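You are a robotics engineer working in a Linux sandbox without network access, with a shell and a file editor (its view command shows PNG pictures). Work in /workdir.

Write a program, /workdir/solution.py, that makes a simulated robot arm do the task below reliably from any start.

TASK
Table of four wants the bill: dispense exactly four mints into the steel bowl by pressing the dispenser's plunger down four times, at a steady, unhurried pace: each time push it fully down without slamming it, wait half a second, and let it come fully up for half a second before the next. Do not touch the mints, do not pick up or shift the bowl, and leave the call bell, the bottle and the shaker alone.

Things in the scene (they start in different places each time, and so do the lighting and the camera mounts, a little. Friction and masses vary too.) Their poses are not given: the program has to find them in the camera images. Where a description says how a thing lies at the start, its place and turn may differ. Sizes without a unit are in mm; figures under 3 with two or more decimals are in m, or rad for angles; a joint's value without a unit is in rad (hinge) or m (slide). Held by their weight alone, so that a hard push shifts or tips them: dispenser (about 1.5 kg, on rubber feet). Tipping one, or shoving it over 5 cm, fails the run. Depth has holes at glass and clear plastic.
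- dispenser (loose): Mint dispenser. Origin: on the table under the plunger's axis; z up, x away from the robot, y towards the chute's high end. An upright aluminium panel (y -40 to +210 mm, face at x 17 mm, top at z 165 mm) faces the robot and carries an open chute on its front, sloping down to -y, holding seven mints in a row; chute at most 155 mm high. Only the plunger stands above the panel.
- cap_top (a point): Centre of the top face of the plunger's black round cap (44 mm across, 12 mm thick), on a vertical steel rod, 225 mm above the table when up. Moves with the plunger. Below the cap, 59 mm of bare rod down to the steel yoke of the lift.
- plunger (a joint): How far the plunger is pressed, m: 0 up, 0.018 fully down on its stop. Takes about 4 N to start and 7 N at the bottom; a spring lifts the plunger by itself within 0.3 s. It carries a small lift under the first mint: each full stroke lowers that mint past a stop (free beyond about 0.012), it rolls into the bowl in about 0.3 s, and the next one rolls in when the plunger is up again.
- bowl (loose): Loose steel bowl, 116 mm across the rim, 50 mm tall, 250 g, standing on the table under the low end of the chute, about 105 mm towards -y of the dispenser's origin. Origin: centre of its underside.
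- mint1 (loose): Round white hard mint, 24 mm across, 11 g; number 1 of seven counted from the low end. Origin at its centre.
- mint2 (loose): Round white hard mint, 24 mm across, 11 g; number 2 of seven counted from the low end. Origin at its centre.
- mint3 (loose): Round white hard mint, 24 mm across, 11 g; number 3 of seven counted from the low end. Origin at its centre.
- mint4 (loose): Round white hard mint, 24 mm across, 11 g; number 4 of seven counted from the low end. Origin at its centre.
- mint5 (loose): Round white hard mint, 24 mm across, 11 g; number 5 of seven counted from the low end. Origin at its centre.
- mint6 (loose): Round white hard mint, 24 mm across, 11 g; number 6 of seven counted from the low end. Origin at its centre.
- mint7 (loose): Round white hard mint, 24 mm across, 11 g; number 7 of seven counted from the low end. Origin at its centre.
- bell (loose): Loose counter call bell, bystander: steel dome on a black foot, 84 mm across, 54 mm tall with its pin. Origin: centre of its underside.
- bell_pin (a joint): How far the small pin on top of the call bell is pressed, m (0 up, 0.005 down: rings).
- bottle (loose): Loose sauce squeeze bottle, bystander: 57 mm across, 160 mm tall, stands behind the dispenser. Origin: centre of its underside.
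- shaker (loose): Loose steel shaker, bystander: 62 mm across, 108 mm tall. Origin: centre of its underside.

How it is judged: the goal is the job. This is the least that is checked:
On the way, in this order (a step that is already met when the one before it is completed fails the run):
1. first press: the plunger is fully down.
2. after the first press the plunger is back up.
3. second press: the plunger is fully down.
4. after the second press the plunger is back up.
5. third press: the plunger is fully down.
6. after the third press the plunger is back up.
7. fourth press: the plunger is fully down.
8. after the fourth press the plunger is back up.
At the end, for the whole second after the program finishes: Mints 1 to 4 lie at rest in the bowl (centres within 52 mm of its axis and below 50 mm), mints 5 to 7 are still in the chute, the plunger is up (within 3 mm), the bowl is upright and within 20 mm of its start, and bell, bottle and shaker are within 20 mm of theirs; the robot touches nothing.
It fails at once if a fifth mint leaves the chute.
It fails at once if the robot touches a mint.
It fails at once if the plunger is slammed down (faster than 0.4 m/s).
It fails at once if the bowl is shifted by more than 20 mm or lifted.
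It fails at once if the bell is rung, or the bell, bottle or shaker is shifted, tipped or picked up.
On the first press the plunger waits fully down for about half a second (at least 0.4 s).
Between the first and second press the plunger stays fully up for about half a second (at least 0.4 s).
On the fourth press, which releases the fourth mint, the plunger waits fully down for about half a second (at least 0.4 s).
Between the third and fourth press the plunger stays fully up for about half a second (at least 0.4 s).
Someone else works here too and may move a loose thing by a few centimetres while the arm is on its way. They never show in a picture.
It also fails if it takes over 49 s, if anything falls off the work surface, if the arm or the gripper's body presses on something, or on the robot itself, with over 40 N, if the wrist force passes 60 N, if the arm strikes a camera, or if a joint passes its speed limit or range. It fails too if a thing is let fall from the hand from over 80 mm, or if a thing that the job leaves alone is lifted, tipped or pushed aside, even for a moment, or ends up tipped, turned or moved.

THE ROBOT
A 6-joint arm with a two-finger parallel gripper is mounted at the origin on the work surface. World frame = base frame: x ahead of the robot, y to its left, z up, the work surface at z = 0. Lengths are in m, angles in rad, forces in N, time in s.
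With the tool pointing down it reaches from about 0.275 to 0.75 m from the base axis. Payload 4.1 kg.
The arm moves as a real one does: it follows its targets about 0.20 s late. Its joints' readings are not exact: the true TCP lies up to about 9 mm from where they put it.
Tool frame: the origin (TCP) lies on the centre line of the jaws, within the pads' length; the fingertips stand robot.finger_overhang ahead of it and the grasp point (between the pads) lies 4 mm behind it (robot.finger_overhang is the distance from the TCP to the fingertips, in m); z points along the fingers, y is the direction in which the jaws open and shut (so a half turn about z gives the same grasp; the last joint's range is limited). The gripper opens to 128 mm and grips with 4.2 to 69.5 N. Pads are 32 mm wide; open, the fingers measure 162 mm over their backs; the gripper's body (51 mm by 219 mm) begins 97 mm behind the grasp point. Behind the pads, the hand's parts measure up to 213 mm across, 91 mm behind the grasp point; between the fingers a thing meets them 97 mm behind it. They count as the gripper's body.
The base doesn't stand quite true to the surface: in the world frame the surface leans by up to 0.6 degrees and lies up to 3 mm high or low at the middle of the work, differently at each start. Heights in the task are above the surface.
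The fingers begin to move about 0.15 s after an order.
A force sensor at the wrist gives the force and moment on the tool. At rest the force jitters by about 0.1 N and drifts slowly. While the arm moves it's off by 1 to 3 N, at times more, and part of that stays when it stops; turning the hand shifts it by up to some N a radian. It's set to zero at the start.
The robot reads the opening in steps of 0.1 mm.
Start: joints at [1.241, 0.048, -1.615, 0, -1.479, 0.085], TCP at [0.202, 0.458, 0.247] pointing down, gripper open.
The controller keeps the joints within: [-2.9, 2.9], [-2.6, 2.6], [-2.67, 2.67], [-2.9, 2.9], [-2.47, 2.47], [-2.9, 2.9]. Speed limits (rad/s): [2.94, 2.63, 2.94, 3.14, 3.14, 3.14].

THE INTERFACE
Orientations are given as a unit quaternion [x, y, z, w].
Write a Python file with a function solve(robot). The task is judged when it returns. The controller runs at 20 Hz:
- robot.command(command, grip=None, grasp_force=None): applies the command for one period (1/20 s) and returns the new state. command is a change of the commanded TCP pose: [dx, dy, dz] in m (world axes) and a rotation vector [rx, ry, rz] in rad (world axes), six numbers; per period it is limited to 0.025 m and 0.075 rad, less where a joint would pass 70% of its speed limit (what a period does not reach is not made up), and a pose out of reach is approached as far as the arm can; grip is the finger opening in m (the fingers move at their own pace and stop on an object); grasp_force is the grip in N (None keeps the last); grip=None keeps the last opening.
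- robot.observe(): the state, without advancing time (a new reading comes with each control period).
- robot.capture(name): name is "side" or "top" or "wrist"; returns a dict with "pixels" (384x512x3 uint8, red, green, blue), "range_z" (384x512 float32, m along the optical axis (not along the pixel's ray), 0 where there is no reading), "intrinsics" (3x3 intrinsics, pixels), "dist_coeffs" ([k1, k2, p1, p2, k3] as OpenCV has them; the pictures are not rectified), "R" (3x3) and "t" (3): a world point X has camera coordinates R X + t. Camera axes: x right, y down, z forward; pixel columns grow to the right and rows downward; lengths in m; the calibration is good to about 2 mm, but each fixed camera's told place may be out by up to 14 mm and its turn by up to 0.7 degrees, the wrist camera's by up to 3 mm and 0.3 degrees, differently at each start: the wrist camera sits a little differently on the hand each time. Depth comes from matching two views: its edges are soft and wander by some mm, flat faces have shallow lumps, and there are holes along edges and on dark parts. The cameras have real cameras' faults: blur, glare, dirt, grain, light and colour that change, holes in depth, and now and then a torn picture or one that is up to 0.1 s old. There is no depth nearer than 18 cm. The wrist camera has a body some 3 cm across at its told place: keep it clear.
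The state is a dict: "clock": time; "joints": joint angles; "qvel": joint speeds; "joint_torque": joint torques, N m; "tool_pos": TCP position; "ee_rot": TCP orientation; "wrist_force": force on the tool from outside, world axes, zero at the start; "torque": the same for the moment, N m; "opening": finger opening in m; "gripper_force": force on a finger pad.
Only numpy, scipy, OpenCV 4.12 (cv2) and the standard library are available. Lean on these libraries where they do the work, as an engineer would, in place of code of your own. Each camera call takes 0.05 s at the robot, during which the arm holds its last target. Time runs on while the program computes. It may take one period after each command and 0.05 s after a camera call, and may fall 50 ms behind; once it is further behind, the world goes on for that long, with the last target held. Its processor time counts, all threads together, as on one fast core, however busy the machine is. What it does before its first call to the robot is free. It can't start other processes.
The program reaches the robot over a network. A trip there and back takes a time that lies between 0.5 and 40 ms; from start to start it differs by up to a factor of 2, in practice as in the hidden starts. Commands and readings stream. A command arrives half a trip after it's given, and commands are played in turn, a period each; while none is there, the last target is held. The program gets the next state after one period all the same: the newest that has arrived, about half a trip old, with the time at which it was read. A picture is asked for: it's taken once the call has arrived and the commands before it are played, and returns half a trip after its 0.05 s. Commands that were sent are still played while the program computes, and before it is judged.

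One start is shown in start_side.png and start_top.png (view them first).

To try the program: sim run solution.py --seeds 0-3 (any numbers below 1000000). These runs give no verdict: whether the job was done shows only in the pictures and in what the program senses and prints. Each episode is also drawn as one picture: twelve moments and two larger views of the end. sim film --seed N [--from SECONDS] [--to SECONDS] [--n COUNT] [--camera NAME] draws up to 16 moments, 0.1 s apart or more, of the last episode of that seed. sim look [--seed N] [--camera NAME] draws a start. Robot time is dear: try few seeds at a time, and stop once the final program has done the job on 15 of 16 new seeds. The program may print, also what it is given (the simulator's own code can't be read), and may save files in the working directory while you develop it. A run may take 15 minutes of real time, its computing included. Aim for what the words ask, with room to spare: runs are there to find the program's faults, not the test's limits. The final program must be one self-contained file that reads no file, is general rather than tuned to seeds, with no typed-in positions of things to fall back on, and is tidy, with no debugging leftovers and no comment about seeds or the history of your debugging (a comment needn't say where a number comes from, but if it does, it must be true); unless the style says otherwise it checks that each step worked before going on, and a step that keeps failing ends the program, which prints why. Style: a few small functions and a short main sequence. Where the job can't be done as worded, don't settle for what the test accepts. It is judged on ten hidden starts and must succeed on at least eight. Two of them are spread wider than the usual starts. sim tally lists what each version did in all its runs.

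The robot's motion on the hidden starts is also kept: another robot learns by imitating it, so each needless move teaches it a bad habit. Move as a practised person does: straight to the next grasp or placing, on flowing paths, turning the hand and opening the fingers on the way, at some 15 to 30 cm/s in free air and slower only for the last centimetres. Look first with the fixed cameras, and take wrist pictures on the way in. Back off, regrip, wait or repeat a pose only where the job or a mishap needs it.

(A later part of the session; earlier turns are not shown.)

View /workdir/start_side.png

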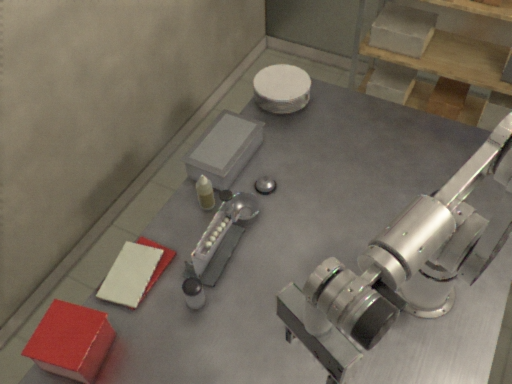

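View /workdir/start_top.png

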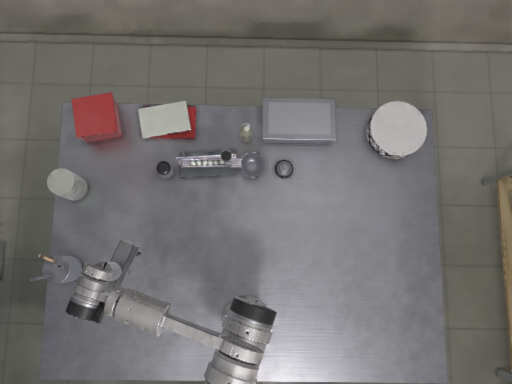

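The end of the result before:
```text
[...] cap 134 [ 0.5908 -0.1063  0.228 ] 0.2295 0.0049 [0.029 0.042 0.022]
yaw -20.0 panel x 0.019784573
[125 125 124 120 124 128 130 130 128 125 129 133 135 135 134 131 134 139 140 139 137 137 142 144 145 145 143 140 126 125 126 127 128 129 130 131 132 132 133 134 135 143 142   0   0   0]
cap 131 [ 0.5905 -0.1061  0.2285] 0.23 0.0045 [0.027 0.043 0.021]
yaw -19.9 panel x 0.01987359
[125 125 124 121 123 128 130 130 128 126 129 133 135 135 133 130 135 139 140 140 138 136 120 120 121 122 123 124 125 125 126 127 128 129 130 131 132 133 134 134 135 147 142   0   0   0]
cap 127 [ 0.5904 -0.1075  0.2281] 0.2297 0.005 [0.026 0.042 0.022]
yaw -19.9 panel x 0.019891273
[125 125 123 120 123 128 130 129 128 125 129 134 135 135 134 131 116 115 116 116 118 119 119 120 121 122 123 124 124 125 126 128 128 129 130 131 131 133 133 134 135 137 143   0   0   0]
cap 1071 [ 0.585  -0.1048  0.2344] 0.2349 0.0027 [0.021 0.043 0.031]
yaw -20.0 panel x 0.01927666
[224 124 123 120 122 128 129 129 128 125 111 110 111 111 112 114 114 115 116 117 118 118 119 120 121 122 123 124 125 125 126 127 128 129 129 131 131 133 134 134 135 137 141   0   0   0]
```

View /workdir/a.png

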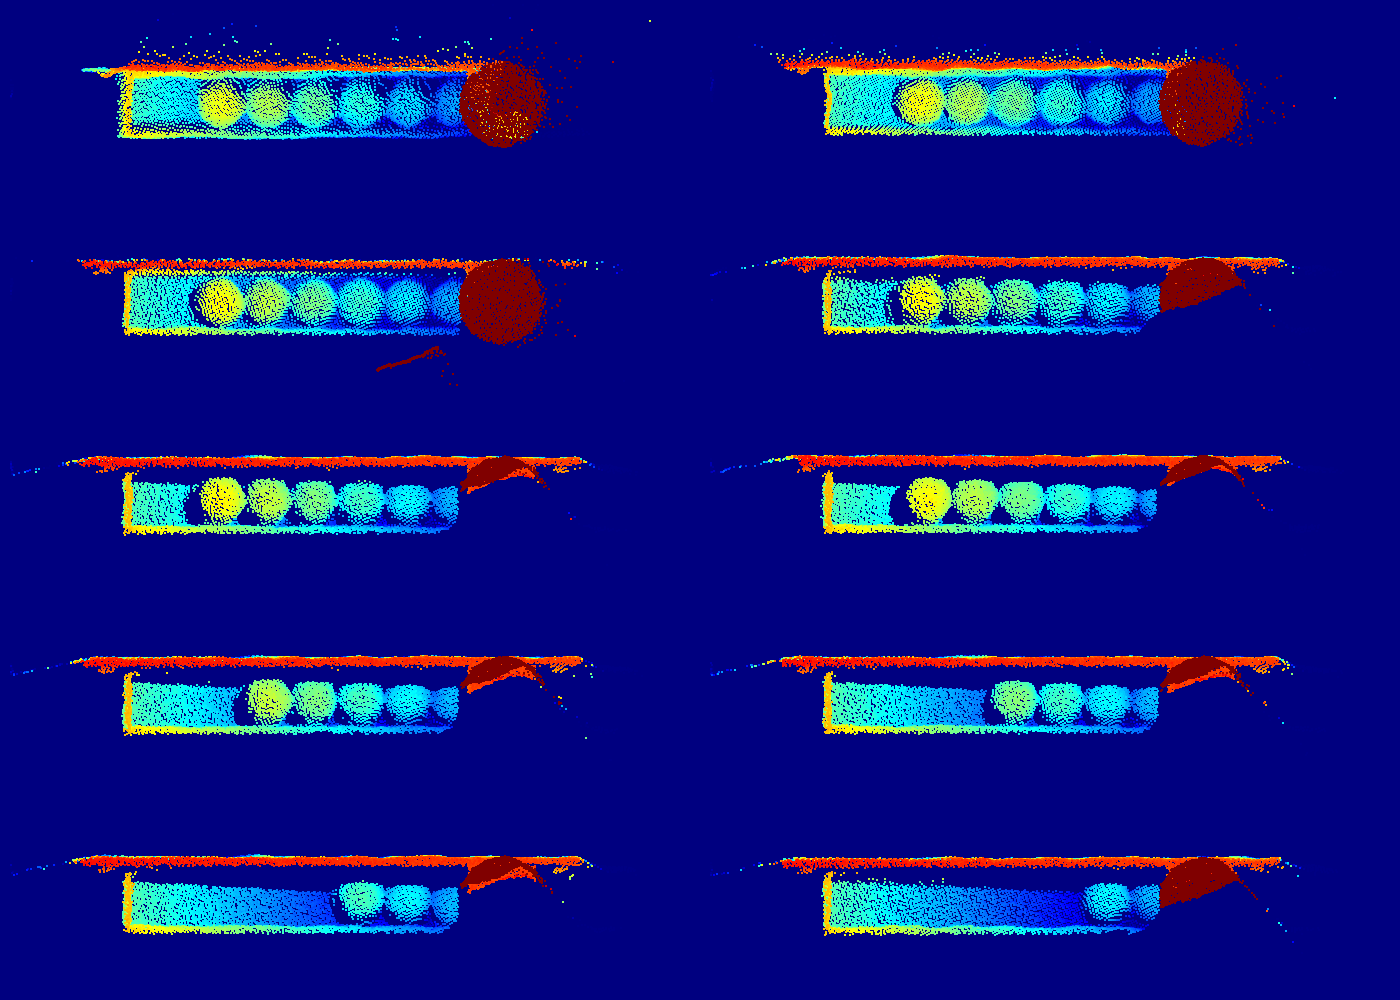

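```bash
cd /workdir; cat > solution.py <<'E'
"""Dispense four mints by pressing the dispenser's plunger with the closed fingertips.

A fixed camera finds the cap, wrist pictures on the way in refine it, the wrist force tells
when the plunger is on its stop, and the row of mints is checked after every stroke.
"""
from collections import namedtuple

import cv2
import numpy as np
from scipy.interpolate import CubicHermiteSpline
from scipy.optimize import least_squares
from scipy.spatial.transform import Rotation

cv2.setNumThreads(1)

PERIOD = 0.05
UP = np.array([0.0, 0.0, 1.0])
STILL = np.zeros(3)

# The dispenser (m).
PRESSES = 4
MINTS = 7
CAP_HEIGHT = 0.225
CAP_RADIUS = 0.022
STROKE = 0.018
MINT_SIZE = 0.024
MINT_PITCH = 0.0235       # seen from above
FIRST_MINT_DROP = 0.1045  # from the cap's top down to the top of the mint under it
CHUTE_SLOPE = 0.21

# The motion (m, s, N).
CRUISE = 0.22
LOOK_BACK = 0.08          # the first wrist picture is taken this far short of the cap ...
LOOK_HEIGHT = 0.08        # ... and this far above it
HOVER = 0.04              # fingertips over the cap for the last picture
CLEARANCE = 0.004         # fingertips over the cap between strokes
CREEP = 0.007
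STOP_FORCE = 11.0         # clearly more than the spring gives
HOLD_FORCE = 14.0
HOLD_GAIN = 2e-5          # m per period and N
DEPTH_SLACK = 0.007       # how far the stop may lie from where the camera puts it
DOWN_WAIT = 0.30          # the arm's lag brings both waits to a good half second
UP_WAIT = 0.15

Dispenser = namedtuple("Dispenser", "cap yaw")
View = namedtuple("View", "points eye pixel_area")


class Failure(Exception):
    """A step did not work; the message says why."""


# ---------------------------------------------------------------- seeing

def take_view(robot, camera):
    """A depth picture as world points (NaN at holes), with the area that each one covers."""
    shot = robot.capture(camera)
    step = 2 if camera == "wrist" else 1
    depth = shot["range_z"][::step, ::step]
    depth = np.where(depth > 0, depth, np.nan)
    size = shot["range_z"].shape[::-1]
    rows, cols = np.mgrid[:size[1]:step, :size[0]:step].astype(np.float32)
    rays = cv2.undistortPoints(np.dstack([cols, rows]).reshape(-1, 1, 2),
                               shot["intrinsics"], shot["dist_coeffs"]).reshape(*depth.shape, 2)
    local = np.dstack([rays * depth[..., None], depth])
    return View((local - shot["t"]) @ shot["R"], -shot["t"] @ shot["R"],
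                (depth * step / shot["intrinsics"][0, 0]) ** 2)


def distance_from(points, place):
    """Level distance of points from a place."""
    return np.hypot(points[..., 0] - place[0], points[..., 1] - place[1])


def cap_patch(view, region):
    """Points of the patch at the cap's height that is nearest the cap's size, or None."""
    z = view.points[..., 2]
    table = z[(np.abs(z) < 0.04) & (distance_from(view.points, STILL) < 0.8)]
    if table.size < 100:
        return None
    level = region & (np.abs(z - np.median(table) - CAP_HEIGHT) < 0.02)
    _, labels = cv2.connectedComponents(level.astype(np.uint8))
    share = np.bincount(labels[level], view.pixel_area[level], 1) / (np.pi * CAP_RADIUS ** 2)
    best = np.argmin(np.abs(share - 1))
    return view.points[labels == best] if 0.25 < share[best] < 1.8 else None


def fit_cap(view, patch):
    """Centre of the disc that covers the cap's pixels and none that see past it.

    Hidden pixels have no say, so the fingers may cover part of the cap.
    """
    guess = np.median(patch, axis=0)
    points = view.points[view.points[..., 2] < guess[2] + 0.008]
    rays = points - view.eye
    level = view.eye[:2] + rays[:, :2] * ((guess[2] - view.eye[2]) / rays[:, 2:])
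    below = guess[2] - points[:, 2]
    side = (below < 0.008).astype(float) - (below > 0.02)
    near = distance_from(level, guess) < 2 * CAP_RADIUS
    level, side = level[near], side[near]

    def misfit(centre):
        return 1000 * np.maximum(side * (distance_from(level, centre) - CAP_RADIUS), 0)

    return np.append(least_squares(misfit, guess[:2], loss="soft_l1", max_nfev=12).x, guess[2])


def chute_yaw(view, cap):
    """The dispenser's turn, from the direction in which its chute leaves the cap, or None."""
    offset = view.points - cap
    radius = distance_from(offset, STILL)
    chute = (radius > 0.07) & (radius < 0.19) & (offset[..., 2] > -0.115) & (offset[..., 2] < -0.05)
    yaws = np.arctan2(-offset[chute][:, 0], offset[chute][:, 1])
    tried = np.radians(np.arange(-90, 91, 3))
    votes = np.abs(yaws - tried[:, None]) < 0.25
    best = votes[np.argmax(votes.sum(axis=1))]
    if view.pixel_area[chute][best].sum() < 0.001:
        return None
    return np.percentile(yaws[best], [10, 90]).mean()


def find_dispenser(view, region):
    """The dispenser whose cap lies in the given part of the view, or None."""
    patch = cap_patch(view, region)
    if patch is None:
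        return None
    cap = fit_cap(view, patch)
    yaw = chute_yaw(view, cap)
    return None if yaw is None else Dispenser(cap, yaw)


def survey(robot):
    """Find the dispenser with the fixed cameras."""
    for camera in ("top", "side") * 3:
        view = take_view(robot, camera)
        radius = distance_from(view.points, STILL)
        off_hand = distance_from(view.points, robot.observe()["tool_pos"]) > 0.15
        found = find_dispenser(view, (radius > 0.25) & (radius < 0.8) & off_hand)
        if found:
            return found
    raise Failure("the fixed cameras do not show the dispenser")


def look_again(robot, dispenser):
    """The dispenser as the wrist camera sees it now, or None."""
    view = take_view(robot, "wrist")
    return find_dispenser(view, distance_from(view.points, dispenser.cap) < 0.12)


def row_agrees(robot, dispenser, left):
    """Whether the places of the chute that show clearly agree with `left` mints in it."""
    points = take_view(robot, "wrist").points
    along = np.array([-np.sin(dispenser.yaw), np.cos(dispenser.yaw), CHUTE_SLOPE])
    for place in range(2, MINTS):
        top = dispenser.cap - FIRST_MINT_DROP * UP + place * MINT_PITCH * along
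        below = top[2] - points[distance_from(points, top) < 0.006][:, 2]
        below = below[np.abs(below) < 1.5 * MINT_SIZE]
        if below.size >= 5 and (np.median(below) < 0.55 * MINT_SIZE) != (place < left):
            return False
    return True


# ---------------------------------------------------------------- moving

class Hand:
    """The closed hand, pointing down. Positions are those of the fingertips."""

    def __init__(self, robot):
        self.robot = robot
        self.state = robot.observe()
        self.target = self.tip
        self.velocity = STILL
        x_axis = Rotation.from_quat(self.state["ee_rot"]).apply([1, 0, 0])
        self.yaw = np.arctan2(x_axis[1], x_axis[0])
        self.idle_force = 0.0

    @property
    def tip(self):
        return self.state["tool_pos"] - self.robot.finger_overhang * UP

    @property
    def push(self):
        return self.state["wrist_force"][2] - self.idle_force

    def tare(self):
        self.idle_force = self.state["wrist_force"][2]

    def step(self, shift=STILL, turn=0.0):
        self.state = self.robot.command([*shift, 0, 0, turn], grip=0.0, grasp_force=20.0)
        self.target = self.target + shift
        self.velocity = shift / PERIOD
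        self.yaw += turn

    def wait(self, seconds, until=lambda: False):
        for _ in range(round(seconds / PERIOD)):
            if until():
                return
            self.step()

    def glide(self, goal, seconds, end_velocity=STILL, yaw=None, until=lambda: False):
        """Flow on from the present motion to the goal."""
        count = int(np.ceil(seconds / PERIOD))
        ends = [[*self.target, self.yaw], [*goal, self.yaw if yaw is None else yaw]]
        path = CubicHermiteSpline([0, count * PERIOD], ends, [[*self.velocity, 0], [*end_velocity, 0]])
        for change in np.diff(path(np.arange(count + 1) * PERIOD), axis=0):
            if until():
                return
            self.step(change[:3], change[3])


def approach(hand, dispenser):
    """Swing over to the cap, square to the dispenser, and refine its place on the way."""
    heading = (dispenser.cap - hand.target) * [1, 1, 0]
    heading /= np.linalg.norm(heading)
    lookout = dispenser.cap - LOOK_BACK * heading + LOOK_HEIGHT * UP
    seconds = max(np.linalg.norm(lookout - hand.target) / CRUISE, abs(dispenser.yaw - hand.yaw) / 0.8)
    hand.glide(lookout, seconds, 0.17 * heading, dispenser.yaw)
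    dispenser = look_again(hand.robot, dispenser) or dispenser
    hover = dispenser.cap + HOVER * UP
    hand.glide(hover, 0.25 + np.linalg.norm(hover - hand.target) / CRUISE, -0.06 * UP)
    return line_up(hand, dispenser)


def line_up(hand, dispenser):
    """From above the cap, take a last look; if the cap is hidden, step back from it."""
    for attempt in range(4):
        found = look_again(hand.robot, dispenser)
        if found:
            aside = distance_from(found.cap, hand.target)
            if aside > 0.006:
                hand.glide(found.cap + 0.015 * UP, 0.35 + aside / CRUISE, -0.05 * UP)
            return found
        if attempt:
            back = -np.array([np.cos(hand.yaw), np.sin(hand.yaw), 0])
            hand.glide(dispenser.cap + 0.03 * attempt * back + LOOK_HEIGHT * UP, 0.6)
            hand.wait(0.2)
    raise Failure("the wrist camera does not show the cap")


def push_to_stop(hand, cap, bottom):
    """Go down to `bottom` and creep on until the stop is felt. False if nothing is there."""
    def stopped():
        return hand.push > STOP_FORCE

    hand.tare()
    hand.glide(bottom, 0.5 + np.linalg.norm(bottom - hand.target) / 0.1, until=stopped)
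    hand.wait(0.25, until=stopped)
    while not stopped() and hand.target[2] > cap[2] - STROKE - DEPTH_SLACK - 0.003:
        hand.step(-CREEP * PERIOD * UP)
    depth = cap[2] - hand.tip[2]
    if stopped() and depth < STROKE - DEPTH_SLACK:
        raise Failure(f"the plunger is blocked {1000 * depth:.0f} mm down")
    if not stopped() and hand.push > 3.0:
        raise Failure("the plunger gives way but its stop is not felt")
    return stopped()


def press(hand, dispenser, bottom):
    """Push the plunger onto its stop and hold it there. Returns the dispenser as last seen."""
    for _ in range(3):
        if push_to_stop(hand, dispenser.cap, bottom):
            for _ in range(round(DOWN_WAIT / PERIOD)):
                hand.step(HOLD_GAIN * (hand.push - HOLD_FORCE) * UP)
            return dispenser
        hand.glide(dispenser.cap + HOVER * UP, 0.7)
        hand.wait(0.3)
        dispenser = line_up(hand, dispenser)
        bottom = dispenser.cap - STROKE * UP
    raise Failure("the fingertips keep missing the cap")


def release(hand, clearance):
    """Lift off the stop until the plunger is up and free, and let the next mint roll in."""
    free = hand.tip[2] + STROKE
    hand.glide(hand.target + (STROKE + clearance) * UP, 0.4 + clearance / 0.15)
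    hand.wait(0.6, until=lambda: hand.tip[2] > free)
    if hand.tip[2] < free:
        raise Failure("the hand does not come clear of the plunger")
    hand.wait(UP_WAIT)


def check_row(hand, dispenser, left):
    """The row moves down only once a mint has gone and the plunger is up again."""
    for _ in range(10):
        if row_agrees(hand.robot, dispenser, left):
            return
        hand.step()
    raise Failure(f"the chute does not show the {left} mints that should be left")


def solve(robot):
    hand = Hand(robot)
    try:
        dispenser = approach(hand, survey(robot))
        bottom = dispenser.cap - STROKE * UP
        for done in range(1, PRESSES + 1):
            dispenser = press(hand, dispenser, bottom)
            bottom = hand.target
            release(hand, CLEARANCE if done < PRESSES else HOVER)
            check_row(hand, dispenser, MINTS - done)
        print(f"{PRESSES} mints dispensed")
    except Failure as failure:
        print("stopped:", failure)
        if hand.push > 2.0:
            hand.glide(hand.target + HOVER * UP, 0.7)
            hand.wait(0.3)
E
cat > t.py <<'E'
import pickle,glob,time,numpy as np,solution as S
np.set_printoptions(precision=4,suppress=True)
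class R:
    def __init__(s,d,st): s.d=d; s.st=st
    def capture(s,n): return s.d[n]
    def observe(s): return s.st
for f in sorted(glob.glob('d/g_*')):
    d=pickle.load(open(f,'rb'))
    for n in ('top','top2','side'):
        t=time.process_time(); r=S.survey(R({'top':d[n],'side':d[n]},d['s'])); print(n,r.cap,np.degrees(r.yaw).round(1),round(time.process_time()-t,3))
L,I=pickle.load(open(sorted(glob.glob('d/e_*'))[-1],'rb'))
D=S.Dispenser(np.array([.5742,-.1037,.2343]),np.radians(-20))
for s,c in I[1:]:
    r=R({'wrist':c},s);t=time.process_time(); x=S.look_again(r,D); t=time.process_time()-t
    print(x and (x.cap,np.degrees(x.yaw).round(1)),round(t,3),[k for k in range(2,8) if S.row_agrees(r,D,k)])
E
OMP_NUM_THREADS=1 python3 t.py
```

```text
top [ 0.5785 -0.0989  0.231 ] -23.8 0.049
top2 [ 0.5799 -0.1001  0.2346] -21.9 0.04
side [ 0.5699 -0.0984  0.2064] -19.6 0.038
top [ 0.5641 -0.1002  0.2266] 1.0 0.04
top2 [ 0.5631 -0.098   0.2252] -0.1 0.039
side [ 0.5645 -0.0886  0.2309] -0.6 0.037
top [ 0.5204 -0.0023  0.2311] -20.9 0.038
top2 [ 0.5285 -0.0043  0.2329] -16.6 0.039
side [0.5261 0.0074 0.2189] -20.4 0.037
top [0.5592 0.2288 0.227 ] 16.3 0.038
top2 [0.5609 0.228  0.2261] 17.0 0.038
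side [0.5713 0.1993 0.2192] 16.6 0.037
top [ 0.5846 -0.0247  0.218 ] -15.1 0.04
top2 [ 0.5788 -0.0257  0.2121] -17.8 0.039
side [ 0.5801 -0.0259  0.2165] -19.1 0.037
top [0.5637 0.1474 0.2208] -12.0 0.04
top2 [0.5643 0.1466 0.2191] -11.1 0.039
side [0.5646 0.1623 0.2255] -10.9 0.038
None 0.01 [7]
(array([ 0.5721, -0.1018,  0.233 ]), np.float64(-22.6)) 0.011 [7]
(array([ 0.5728, -0.1027,  0.2339]), np.float64(-22.1)) 0.01 [7]
(array([ 0.5734, -0.1032,  0.2344]), np.float64(-20.9)) 0.009 [7]
(array([ 0.5744, -0.1037,  0.235 ]), np.float64(-22.4)) 0.011 [7]
(array([ 0.5753, -0.1041,  0.2351]), np.float64(-22.0)) 0.012 [7]
None 0.005 [7]
(array([ 0.5753, -0.1042,  0.2353]), np.float64(-22.5)) 0.011 [6]
(array([ 0.5753, -0.1039,  0.2353]), np.float64(-22.3)) 0.011 [5]
(array([ 0.5751, -0.1045,  0.2353]), np.float64(-21.7)) 0.011 [4]
(array([ 0.5747, -0.1036,  0.2349]), np.float64(-22.0)) 0.011 [3]
```

```bash
cd /workdir; python3 - <<'E'
s=open('solution.py').read()
s=s.replace('''    if view.pixel_area[chute][best].sum() < 0.001:
        return None
    return np.percentile(yaws[best], [10, 90]).mean()
''','''    if view.pixel_area[chute][best].sum() < 0.001:
        return None
    panel_top = best & (np.abs(offset[chute][:, 2] + PANEL_DROP) < 0.005)
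    if panel_top.sum() < 40:
        return np.median(yaws[best])
    return np.median((yaws + np.arcsin(PANEL_OFFSET / radius[chute]))[panel_top])
''')
s=s.replace('''MINT_SIZE = 0.024
''','''PANEL_DROP = 0.060        # from the cap's top down to the panel's top edge ...
PANEL_OFFSET = 0.019      # ... which runs this far behind the plunger
MINT_SIZE = 0.024
''')
s=s.replace('''        if found:
            return found
    raise Failure("the fixed''','''        if found:
            return Dispenser(np.append(found.cap[:2], CAP_HEIGHT), found.yaw)
    raise Failure("the fixed''')
s=s.replace('"""Find the dispenser with the fixed cameras."""','"""Find the dispenser with the fixed cameras, whose heights are too rough to use."""')
s=s.replace("from the direction in which its chute leaves the cap, or None.","roughly from its chute and finely from its panel, or None.")
open('solution.py','w').write(s)
E
OMP_NUM_THREADS=1 python3 t.py | cut -c1-100
cat > hook.py <<'E'

import pickle, time
_solve=solve
def solve(robot):
    L=[];I=[];N=[]
    class P:
        finger_overhang=robot.finger_overhang
        def observe(s): return robot.observe()
        def command(s,c,**k):
            st=robot.command(c,**k); L.append((np.array(c),st)); return st
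        def capture(s,n):
            c=robot.capture(n); I.append((n,robot.observe(),c)); return c
    g=globals()
    for name in ('survey','look_again','row_agrees'):
        def w(*a,f=g[name],name=name):
            r=f(*a); N.append((name,robot.observe()['clock'],r)); return r
        g[name]=w
    _solve(P())
    for n,t,r in N:
        if n!='row_agrees': print('%s %.2f'%(n,t), r and ((r.cap*1000).round(1),round(float(np.degrees(r.yaw)),1)))
    print('rows',[(round(t,2),r) for n,t,r in N if n=='row_agrees'])
    t=np.array([s['clock'] for c,s in L]);z=np.array([s['tool_pos'][2] for c,s in L])-.008;f=np.array([s['wrist_force'] for c,s in L])
    k=np.argmax(f[:,2]>10); zb=z[k]; tt=np.arange(t[k]-1,t[-1],.005); d=zb+.018-np.interp(tt,t,z)
    def runs(m):
        e=np.flatnonzero(np.diff(np.r_[0,m,0])); return (np.diff(e)[::2]*.005).round(2)
    seen=[r for n,_,r in N if n=='look_again' and r][-1]
    print('top felt-seen mm %.1f'%((zb+.018-seen.cap[2])*1000),'down',runs(d>.0175),'down2mm',runs(d>.016),'up',runs(d<.0005)[1:],'vmax %.3f'%(np.diff(d).max()/.005),'Fz %.1f'%f[:,2].max(),'Fxy %.1f'%np.abs(f[k-15:,:2]-f[k-25,:2]).max())
    pickle.dump((L,I,[(n,t,tuple(r) if isinstance(r,tuple) else r) for n,t,r in N]),open('d/r_%d.pkl'%time.time_ns(),'wb'))
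E
cat solution.py hook.py > dev.py; sim run dev.py --seeds 1-4
```

```text
top [ 0.5785 -0.0989  0.225 ] -22.8 0.049
top2 [ 0.5799 -0.1001  0.225 ] -21.0 0.042
side [ 0.5699 -0.0984  0.225 ] -20.2 0.04
top [ 0.5641 -0.1002  0.225 ] 1.4 0.044
top2 [ 0.5631 -0.098   0.225 ] 0.4 0.044
side [ 0.5645 -0.0886  0.225 ] -0.8 0.044
top [ 0.5204 -0.0023  0.225 ] -20.4 0.045
top2 [ 0.5285 -0.0043  0.225 ] -16.0 0.044
side [0.5261 0.0074 0.225 ] -20.2 0.042
top [0.5592 0.2288 0.225 ] 16.0 0.044
top2 [0.5609 0.228  0.225 ] 17.0 0.044
side [0.5713 0.1993 0.225 ] 16.3 0.045
top [ 0.5846 -0.0247  0.225 ] -15.2 0.046
top2 [ 0.5788 -0.0257  0.225 ] -17.0 0.046
side [ 0.5801 -0.0259  0.225 ] -18.8 0.046
top [0.5637 0.1474 0.225 ] -11.3 0.049
top2 [0.5643 0.1466 0.225 ] -10.8 0.048
side [0.5646 0.1623 0.225 ] -11.1 0.044
None 0.007 [7]
(array([ 0.5721, -0.1018,  0.233 ]), np.float64(-19.9)) 0.011 [7]
(array([ 0.5728, -0.1027,  0.2339]), np.float64(-19.8)) 0.012 [7]
(array([ 0.5734, -0.1032,  0.2344]), np.float64(-19.9)) 0.011 [7]
(array([ 0.5744, -0.1037,  0.235 ]), np.float64(-20.0)) 0.012 [7]
(array([ 0.5753, -0.1041,  0.2351]), np.float64(-19.7)) 0.012 [7]
None 0.006 [7]
(array([ 0.5753, -0.1042,  0.2353]), np.float64(-19.8)) 0.013 [6]
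(array([ 0.5753, -0.1039,  0.2353]), np.float64(-19.8)) 0.012 [5]
(array([ 0.5751, -0.1045,  0.2353]), np.float64(-19.8)) 0.012 [4]
(array([ 0.5747, -0.1036,  0.2349]), np.float64(-19.9)) 0.012 [3]
seed 1: ran (13.13 s, 0.07 s of it while the program computed)
  peaks (forces smoothed over 0.04 s; joint_speed as a share of its limit): {'wrist_N': 22.99, 'joint_speed': 0.19}
  printed:
    4 mints dispensed
    survey 0.13 (array([559.2, 228.8, 225. ]), 16.0)
    look_again 1.80 (array([574.8, 205.5, 231.4]), 17.6)
    look_again 2.67 (array([577.3, 204.9, 232.4]), 17.6)
    rows [(5.53, True), (7.55, True), (9.67, True), (11.82, True)]
    top felt-seen mm -0.6 down [0.64 0.57 0.63 0.58] down2mm [1.1  0.7  0.78 0.72] up [0.61 0.66 0.64 0.39] vmax 0.058 Fz 22.0 Fxy 6.2
seed 2: ran (13.68 s, 0.07 s of it while the program computed)
  peaks (forces smoothed over 0.04 s; joint_speed as a share of its limit): {'wrist_N': 22.34, 'joint_speed': 0.23}
  printed:
    4 mints dispensed
    survey 0.12 (array([520.4,  -2.3, 225. ]), -20.4)
    look_again 2.44 (array([509.7,  -5.8, 230.9]), -16.5)
    look_again 3.16 (array([511.7,  -7.5, 231.4]), -16.7)
    rows [(6.03, True), (8.04, True), (10.21, True), (12.38, True)]
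    top felt-seen mm -0.8 down [0.64 0.57 0.68 0.59] down2mm [1.1  0.7  0.83 0.72] up [0.63 0.67 0.64 0.38] vmax 0.059 Fz 21.8 Fxy 5.8
seed 3: ran (14.27 s, 0.07 s of it while the program computed)
  peaks (forces smoothed over 0.04 s; joint_speed as a share of its limit): {'wrist_N': 23.27, 'joint_speed': 0.24}
  printed:
    4 mints dispensed
    survey 0.12 (array([ 564.1, -100.2,  225. ]), 1.4)
    look_again 2.89 (array([566.2, -83.8, 230.7]), 2.7)
    look_again 3.55 (array([567.7, -85.8, 231.4]), 2.5)
    rows [(6.67, True), (8.68, True), (10.8, True), (12.97, True)]
    top felt-seen mm -2.3 down [0.64 0.58 0.62 0.58] down2mm [0.92 0.71 0.78 0.72] up [0.66 0.65 0.39] vmax 0.044 Fz 23.1 Fxy 4.6
seed 4: ran (13.4 s, 0.07 s of it while the program computed)
  peaks (forces smoothed over 0.04 s; joint_speed as a share of its limit): {'wrist_N': 24.92, 'joint_speed': 0.22}
  printed:
    4 mints dispensed
    survey 0.12 (array([584.6, -24.7, 225. ]), -15.2)
    look_again 2.70 (array([586.9, -28.5, 231.4]), -16.8)
    look_again 3.47 (array([588.2, -29.5, 232.1]), -16.9)
    rows [(5.78, True), (7.8, True), (9.93, True), (12.09, True)]
    top felt-seen mm 2.5 down [0.57 0.54 0.6  0.56] down2mm [0.69 0.69 0.77 0.71] up [0.64 0.67 0.66 0.38] vmax 0.077 Fz 27.2 Fxy 5.5
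seed 1 drawn, picture: /workdir/pics/film_11_1.png
seed 2 drawn, picture: /workdir/pics/film_11_2.png
seed 3 drawn, picture: /workdir/pics/film_11_3.png
seed 4 drawn, picture: /workdir/pics/film_11_4.png
4 run
```

```bash
cd /workdir; cat > p.py <<'E'
import pickle,glob,sys,numpy as np,cv2
fs=sorted(glob.glob('d/r_*'))[-int(sys.argv[1]):]; out=[]
for f in fs:
    L,I,N=pickle.load(open(f,'rb'))
    t=np.array([s['clock'] for c,s in L]);p=np.array([s['tool_pos'] for c,s in L]);F=np.array([s['wrist_force'] for c,s in L])
    cz=p[0,2]+np.cumsum([c[2] for c,s in L]); v=np.r_[0,np.linalg.norm(np.diff(p,axis=0),axis=1)/np.diff(t)]
    im=np.full((300,1700,3),255,np.uint8)
    for y in range(0,300,50): cv2.line(im,(0,y),(1700,y),(220,)*3)
    for x in range(0,1700,110): cv2.line(im,(x,0),(x,300),(220,)*3)
    for y,c in [((p[:,2]-.21)*2500,(0,0,0)),((cz-.21)*2500,(150,150,150)),(F[:,2]*10+10,(0,0,255)),(v*500,(255,0,0)),(F[:,0]*10+150,(0,160,0))]:
        cv2.polylines(im,[np.c_[t*110,299-y].astype(np.int32)],False,c,1,cv2.LINE_AA)
    out.append(im)
cv2.imwrite('a.png',np.vstack(out))
E
python3 p.py 4
```

View /workdir/a.png

View /workdir/pics/film_11_1.png

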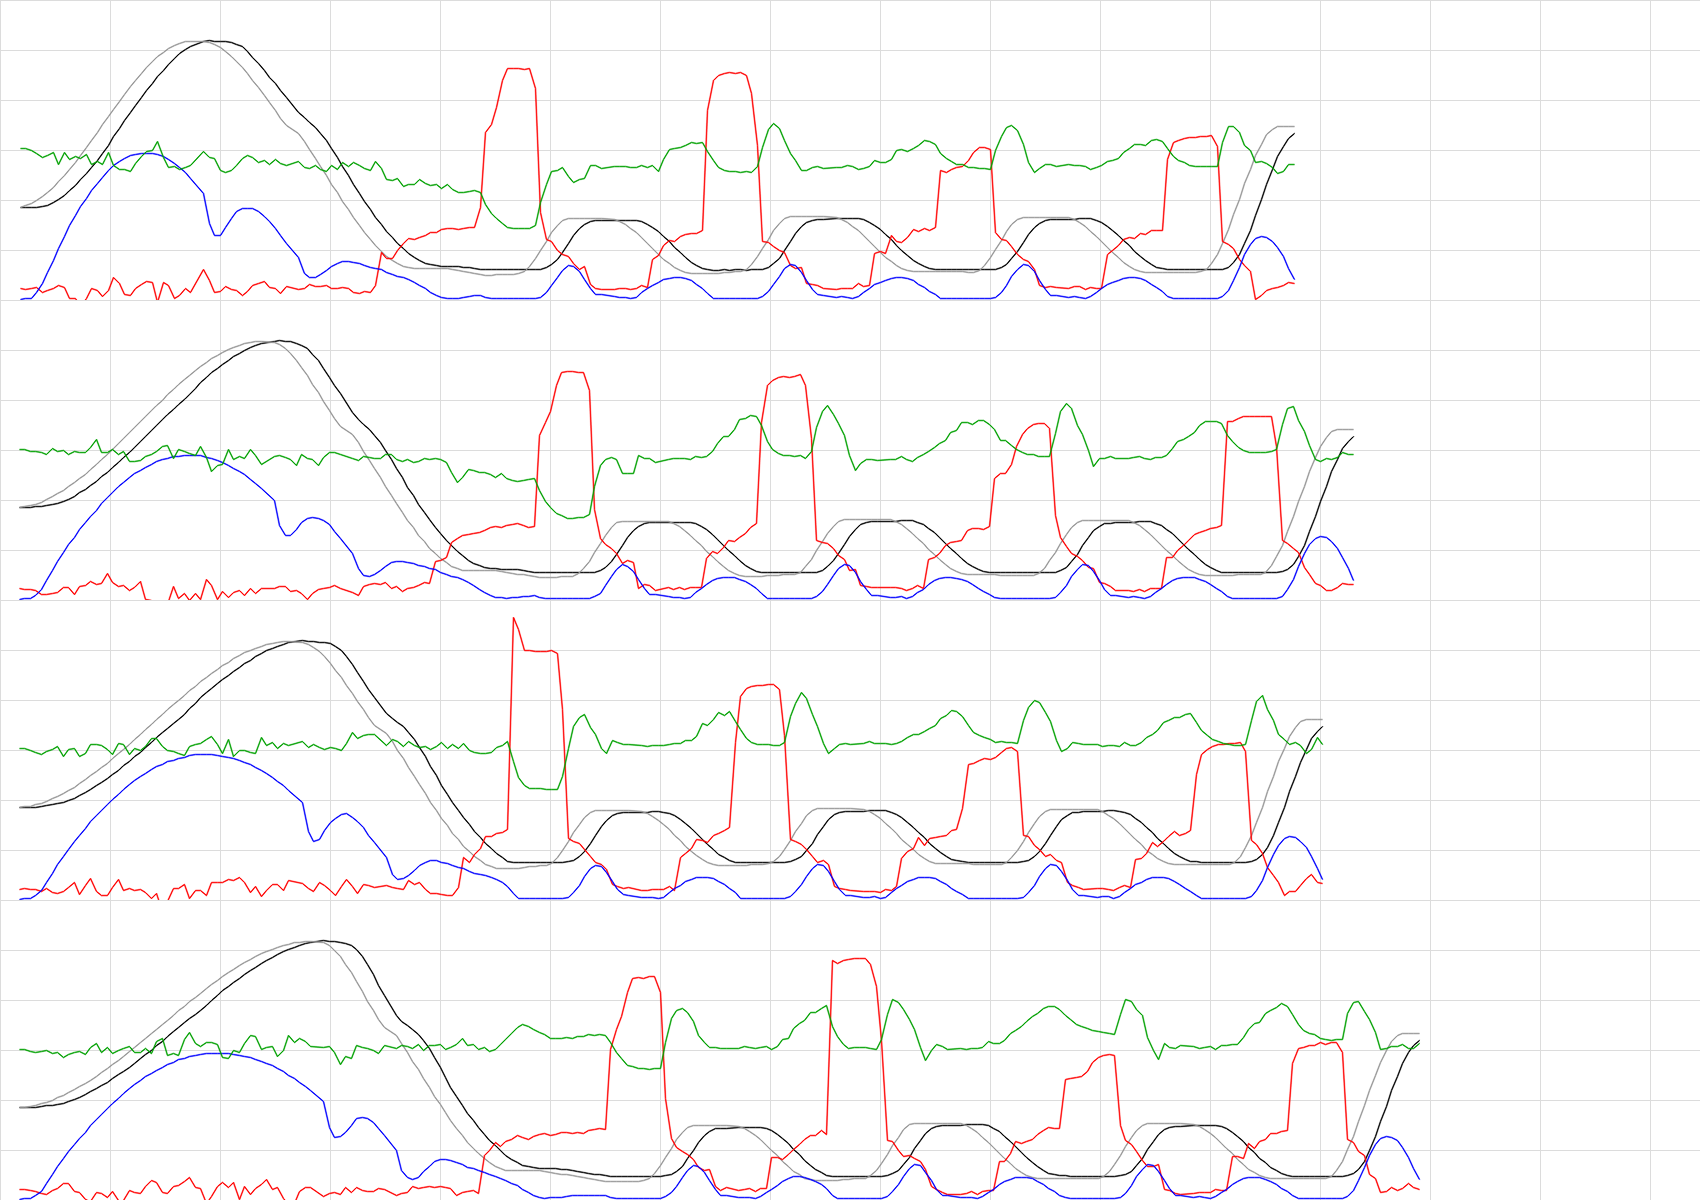

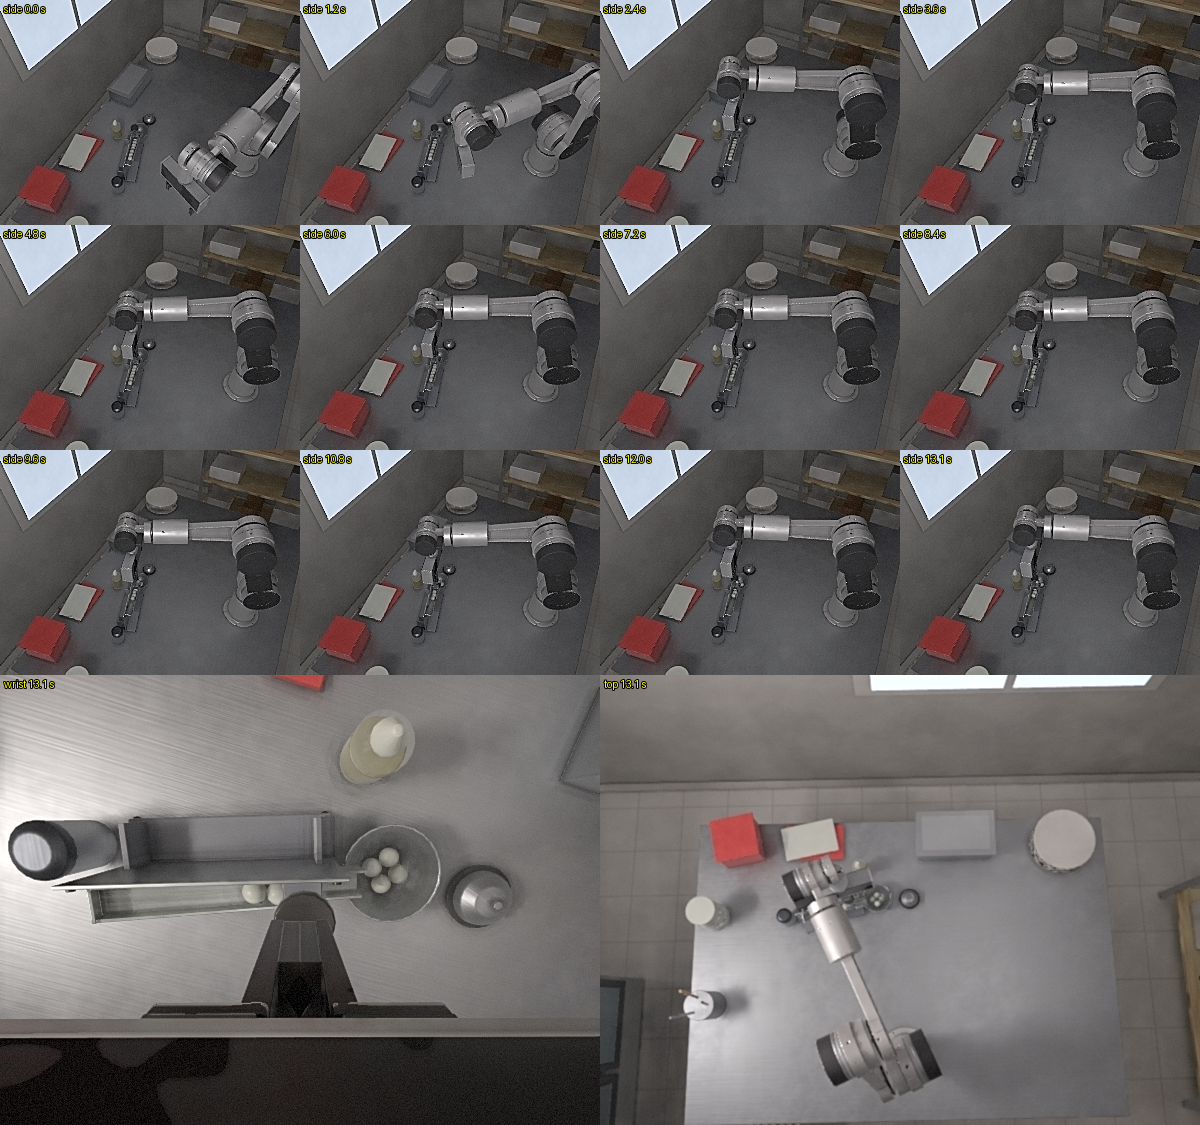

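```bash
cd /workdir; cat > q.py <<'E'
import pickle,glob,sys,numpy as np
np.set_printoptions(precision=1,suppress=True,linewidth=200)
for f in sorted(glob.glob('d/r_*'))[-int(sys.argv[1]):]:
    L,I,N=pickle.load(open(f,'rb'))
    z=np.array([s['tool_pos'][2] for c,s in L])*1000;F=np.array([s['wrist_force'][2] for c,s in L])
    cz=I[0][1]['tool_pos'][2]*1000+np.cumsum([c[2] for c,s in L])*1000
    e=np.flatnonzero(np.diff((F>10)*1)==1)+1
    print('lead',z[e]-cz[e+3],'F',F[e+6],'stop',z[e])
    k=np.argmax(z[30:]<z[e[0]]+18)+30; print(F[k-14:k+6]);print((z-z[e[0]]-18)[k-14:k+6])
E
python3 q.py 4
```

```text
lead [2.  1.1 0.9 1. ] F [22.  21.7 13.7 15.2] stop [221.7 221.7 221.7 221.7]
[ 0.5  0.2  0.2  0.3  0.1  0.   0.1  0.1 -0.3 -0.5 -0.3 -0.4  0.4  3.7  3.1  3.1  3.9  4.5  5.   4.9]
[ 40.9  39.   36.7  33.9  30.6  27.1  23.4  19.7  16.   12.5   9.2   6.    2.9   0.   -2.7  -5.1  -7.4  -9.5 -11.4 -13.1]
lead [1.9 1.1 1.2 0.9] F [21.8 21.2 16.1 17.2] stop [220.6 220.6 220.6 220.5]
[ 0.2  0.5  0.5  0.4  0.7  0.   0.3 -0.2  0.1  0.2  0.4  0.7  0.5  2.7  2.9  3.2  4.7  5.   5.4  5.5]
[ 41.3  39.3  37.   34.2  31.   27.4  23.6  19.9  16.2  12.7   9.3   6.1   3.1   0.1  -2.6  -5.   -7.3  -9.5 -11.4 -13. ]
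lead [1.8 1.1 0.8 1. ] F [23.8 20.5 13.7 14.5] stop [224.6 224.7 224.8 224.8]
[ 0.3  0.2  0.  -0.1  0.9  0.5  0.6 -0.1 -0.4 -0.4 -0.6 -0.7 -0.6  0.2  3.1  2.6  3.5  4.   5.2  5.2]
[ 41.6  39.6  38.   36.3  34.   31.2  27.9  24.2  20.4  16.6  12.9   9.4   6.    2.8  -0.2  -3.   -5.6  -8.  -10.4 -12.5]
lead [2.2 1.2 1.  1. ] F [21.1 23.  13.1 14.5] stop [219.1 219.  219.2 219.1]
[-0.3  0.2  0.1  0.1  0.2  0.1  0.2  0.1  0.1 -0.7 -0.4 -0.3 -0.1 -0.5  3.3  3.8  4.6  4.3  4.8  5. ]
[ 42.4  40.8  38.9  36.2  33.   29.3  25.3  21.3  17.5  13.8  10.4   7.2   4.2   1.4  -1.3  -3.7  -5.9  -7.9  -9.7 -11.3]
```

```bash
cd /workdir; python3 - <<'E'
s=open('solution.py').read()
a=s.index('def push_to_stop'); b=s.index('def release')
s=s[:a]+'''def touch_cap(hand, dispenser):
    """Come down until the cap is felt. Returns the dispenser with the cap at the felt height."""
    for _ in range(3):
        gate = dispenser.cap + DEPTH_SLACK * UP
        hand.glide(gate, 0.1 + np.linalg.norm(gate - hand.target) / 0.08, -TOUCH_SPEED * UP)
        hand.tare()
        while hand.tip[2] > dispenser.cap[2] - DEPTH_SLACK:
            before = hand.tip[2]
            hand.step(-TOUCH_SPEED * PERIOD * UP)
            if hand.push > TOUCH_FORCE and hand.tip[2] < gate[2]:
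                return dispenser._replace(cap=np.append(dispenser.cap[:2], (before + hand.tip[2]) / 2))
            if hand.push > STOP_FORCE:
                raise Failure("something is in the way above the cap")
        hand.glide(dispenser.cap + HOVER * UP, 0.7)
        hand.wait(0.3)
        dispenser = line_up(hand, dispenser)
    raise Failure("the fingertips keep missing the cap")


def press(hand, cap, bottom):
    """Go down to `bottom`, creep on until the plunger's stop is felt, and hold it there."""
    def stopped():
        return hand.push > STOP_FORCE

    hand.glide(bottom, 0.4 + np.linalg.norm(bottom - hand.target) / 0.07, until=stopped)
    hand.wait(0.25, until=stopped)
    while not stopped() and hand.target[2] > bottom[2] - DEPTH_SLACK:
        hand.step(-CREEP * PERIOD * UP)
    depth = cap[2] - hand.tip[2]
    if not stopped():
        raise Failure(f"no stop is felt {1000 * depth:.0f} mm down")
    if depth < STROKE - DEPTH_SLACK:
        raise Failure(f"the plunger is blocked {1000 * depth:.0f} mm down")
    hand.step(max(hand.tip[2] - SEAT - hand.target[2], 0) * UP)
    for _ in range(round(DOWN_WAIT / PERIOD)):
        hand.step(HOLD_GAIN * (hand.push - HOLD_FORCE) * UP)


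'''+s[b:]
s=s.replace('''        dispenser = approach(hand, survey(robot))
        bottom = dispenser.cap - STROKE * UP
        for done in range(1, PRESSES + 1):
            dispenser = press(hand, dispenser, bottom)
''','''        dispenser = approach(hand, survey(robot))
        dispenser = touch_cap(hand, dispenser)
        bottom = dispenser.cap - (STROKE + SEAT) * UP
        for done in range(1, PRESSES + 1):
            press(hand, dispenser.cap, bottom)
''')
s=s.replace('''CREEP = 0.007
''','''TOUCH_SPEED = 0.03
TOUCH_FORCE = 1.6
CREEP = 0.007
''')
s=s.replace('''HOLD_GAIN''','''SEAT = 0.001              # a target this far past the stop gives about the holding force
HOLD_GAIN''',1)
s=s.replace("# how far the stop may lie from where the camera puts it","# how far the cap or the stop may lie from its expected height")
s=s.replace("DOWN_WAIT = 0.30","DOWN_WAIT = 0.25")
s=s.replace('''        self.idle_force = 0.0
''','''        self.forces = [0.0]
        self.idle_force = 0.0
''')
s=s.replace('''        return self.state["wrist_force"][2] - self.idle_force''','''        return self.forces[-1] - self.idle_force''')
s=s.replace('''        self.idle_force = self.state["wrist_force"][2]''','''        self.idle_force = np.median(self.forces[-9:])''')
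s=s.replace('''        self.target = self.target + shift
''','''        self.forces.append(self.state["wrist_force"][2])
        self.target = self.target + shift
''')
s=s.replace('''            aside = distance_from(found.cap, hand.target)
            if aside > 0.006:
                hand.glide(found.cap + 0.015 * UP, 0.35 + aside / CRUISE, -0.05 * UP)
''','')
s=s.replace('''        hand.glide(gate, 0.1 + np.linalg.norm(gate - hand.target) / 0.08, -TOUCH_SPEED * UP)''','''        hand.glide(gate, 0.1 + np.linalg.norm(gate - hand.target) / 0.09, -TOUCH_SPEED * UP)''')
s=s.replace('''        while hand.tip[2] > dispenser.cap[2] - DEPTH_SLACK:
''','''        while hand.tip[2] > dispenser.cap[2] - DEPTH_SLACK and hand.target[2] > dispenser.cap[2] - STROKE:
''')
open('solution.py','w').write(s)
E
cat solution.py hook.py > dev.py; sim run dev.py --seeds 5-8; python3 p.py 4
```

View /workdir/a.png

```text
seed 5: ran (14.25 s, 0.07 s of it while the program computed)
  peaks (forces smoothed over 0.04 s; joint_speed as a share of its limit): {'wrist_N': 18.92, 'joint_speed': 0.2}
  printed:
    4 mints dispensed
    survey 0.13 (array([563.7, 147.4, 225. ]), -11.3)
    look_again 2.05 (array([566.4, 150.8, 230.8]), -9.3)
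    look_again 2.77 (array([569.8, 149.5, 231.3]), -8.9)
    rows [(5.89, True), (8.21, True), (10.53, True), (12.94, True)]
    top felt-seen mm 1.0 down [0.86 0.78 0.8  0.77] down2mm [1.06 0.96 0.96 0.94] up [0.68 0.65 0.68 0.38] vmax 0.043 Fz 19.3 Fxy 4.4
seed 6: ran (13.82 s, 0.07 s of it while the program computed)
  peaks (forces smoothed over 0.04 s; joint_speed as a share of its limit): {'wrist_N': 15.86, 'joint_speed': 0.23}
  printed:
    4 mints dispensed
    survey 0.12 (array([506.5,  45.6, 225. ]), -3.7)
    look_again 2.19 (array([501. ,  52.3, 236.8]), -5.4)
    look_again 2.85 (array([503.8,  51.2, 237.7]), -5.1)
    rows [(6.12, True), (8.23, True), (10.3, True), (12.52, True)]
    top felt-seen mm -3.3 down [0.78 0.63 0.59 0.62] down2mm [1.06 0.78 0.74 0.76] up [0.66 0.66 0.4 ] vmax 0.044 Fz 15.7 Fxy 5.3
seed 7: ran (14.1 s, 0.06 s of it while the program computed)
  peaks (forces smoothed over 0.04 s; joint_speed as a share of its limit): {'wrist_N': 16.43, 'joint_speed': 0.23}
  printed:
    4 mints dispensed
    survey 0.12 (array([500.8, 195.3, 225. ]), -15.8)
    look_again 1.98 (array([498.6, 195.9, 234. ]), -11.2)
    look_again 2.70 (array([500.4, 195.2, 234.9]), -11.5)
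    rows [(5.81, True), (8.07, True), (10.38, True), (12.8, True)]
    top felt-seen mm -0.7 down [0.82 0.76 0.75 0.76] down2mm [1.03 0.94 0.94 0.93] up [0.63 0.68 0.4 ] vmax 0.044 Fz 16.5 Fxy 4.5
seed 8: ran (14.28 s, 0.07 s of it while the program computed)
  peaks (forces smoothed over 0.04 s; joint_speed as a share of its limit): {'wrist_N': 17.69, 'joint_speed': 0.19}
  printed:
    4 mints dispensed
    survey 0.12 (array([625. , 165.9, 225. ]), 7.9)
    look_again 2.19 (array([628.8, 181.4, 232. ]), 11.0)
    look_again 2.91 (array([630.8, 181.4, 232.5]), 11.1)
    rows [(5.83, True), (8.14, True), (10.51, True), (12.97, True)]
    top felt-seen mm -0.8 down [0.65 0.76 0.78 0.74] down2mm [0.82 0.94 0.98 0.96] up [0.62 0.64 0.66 0.39] vmax 0.040 Fz 17.8 Fxy 4.2
seed 5 drawn, picture: /workdir/pics/film_15_5.png
seed 6 drawn, picture: /workdir/pics/film_15_6.png
seed 7 drawn, picture: /workdir/pics/film_15_7.png
seed 8 drawn, picture: /workdir/pics/film_15_8.png
4 run
```

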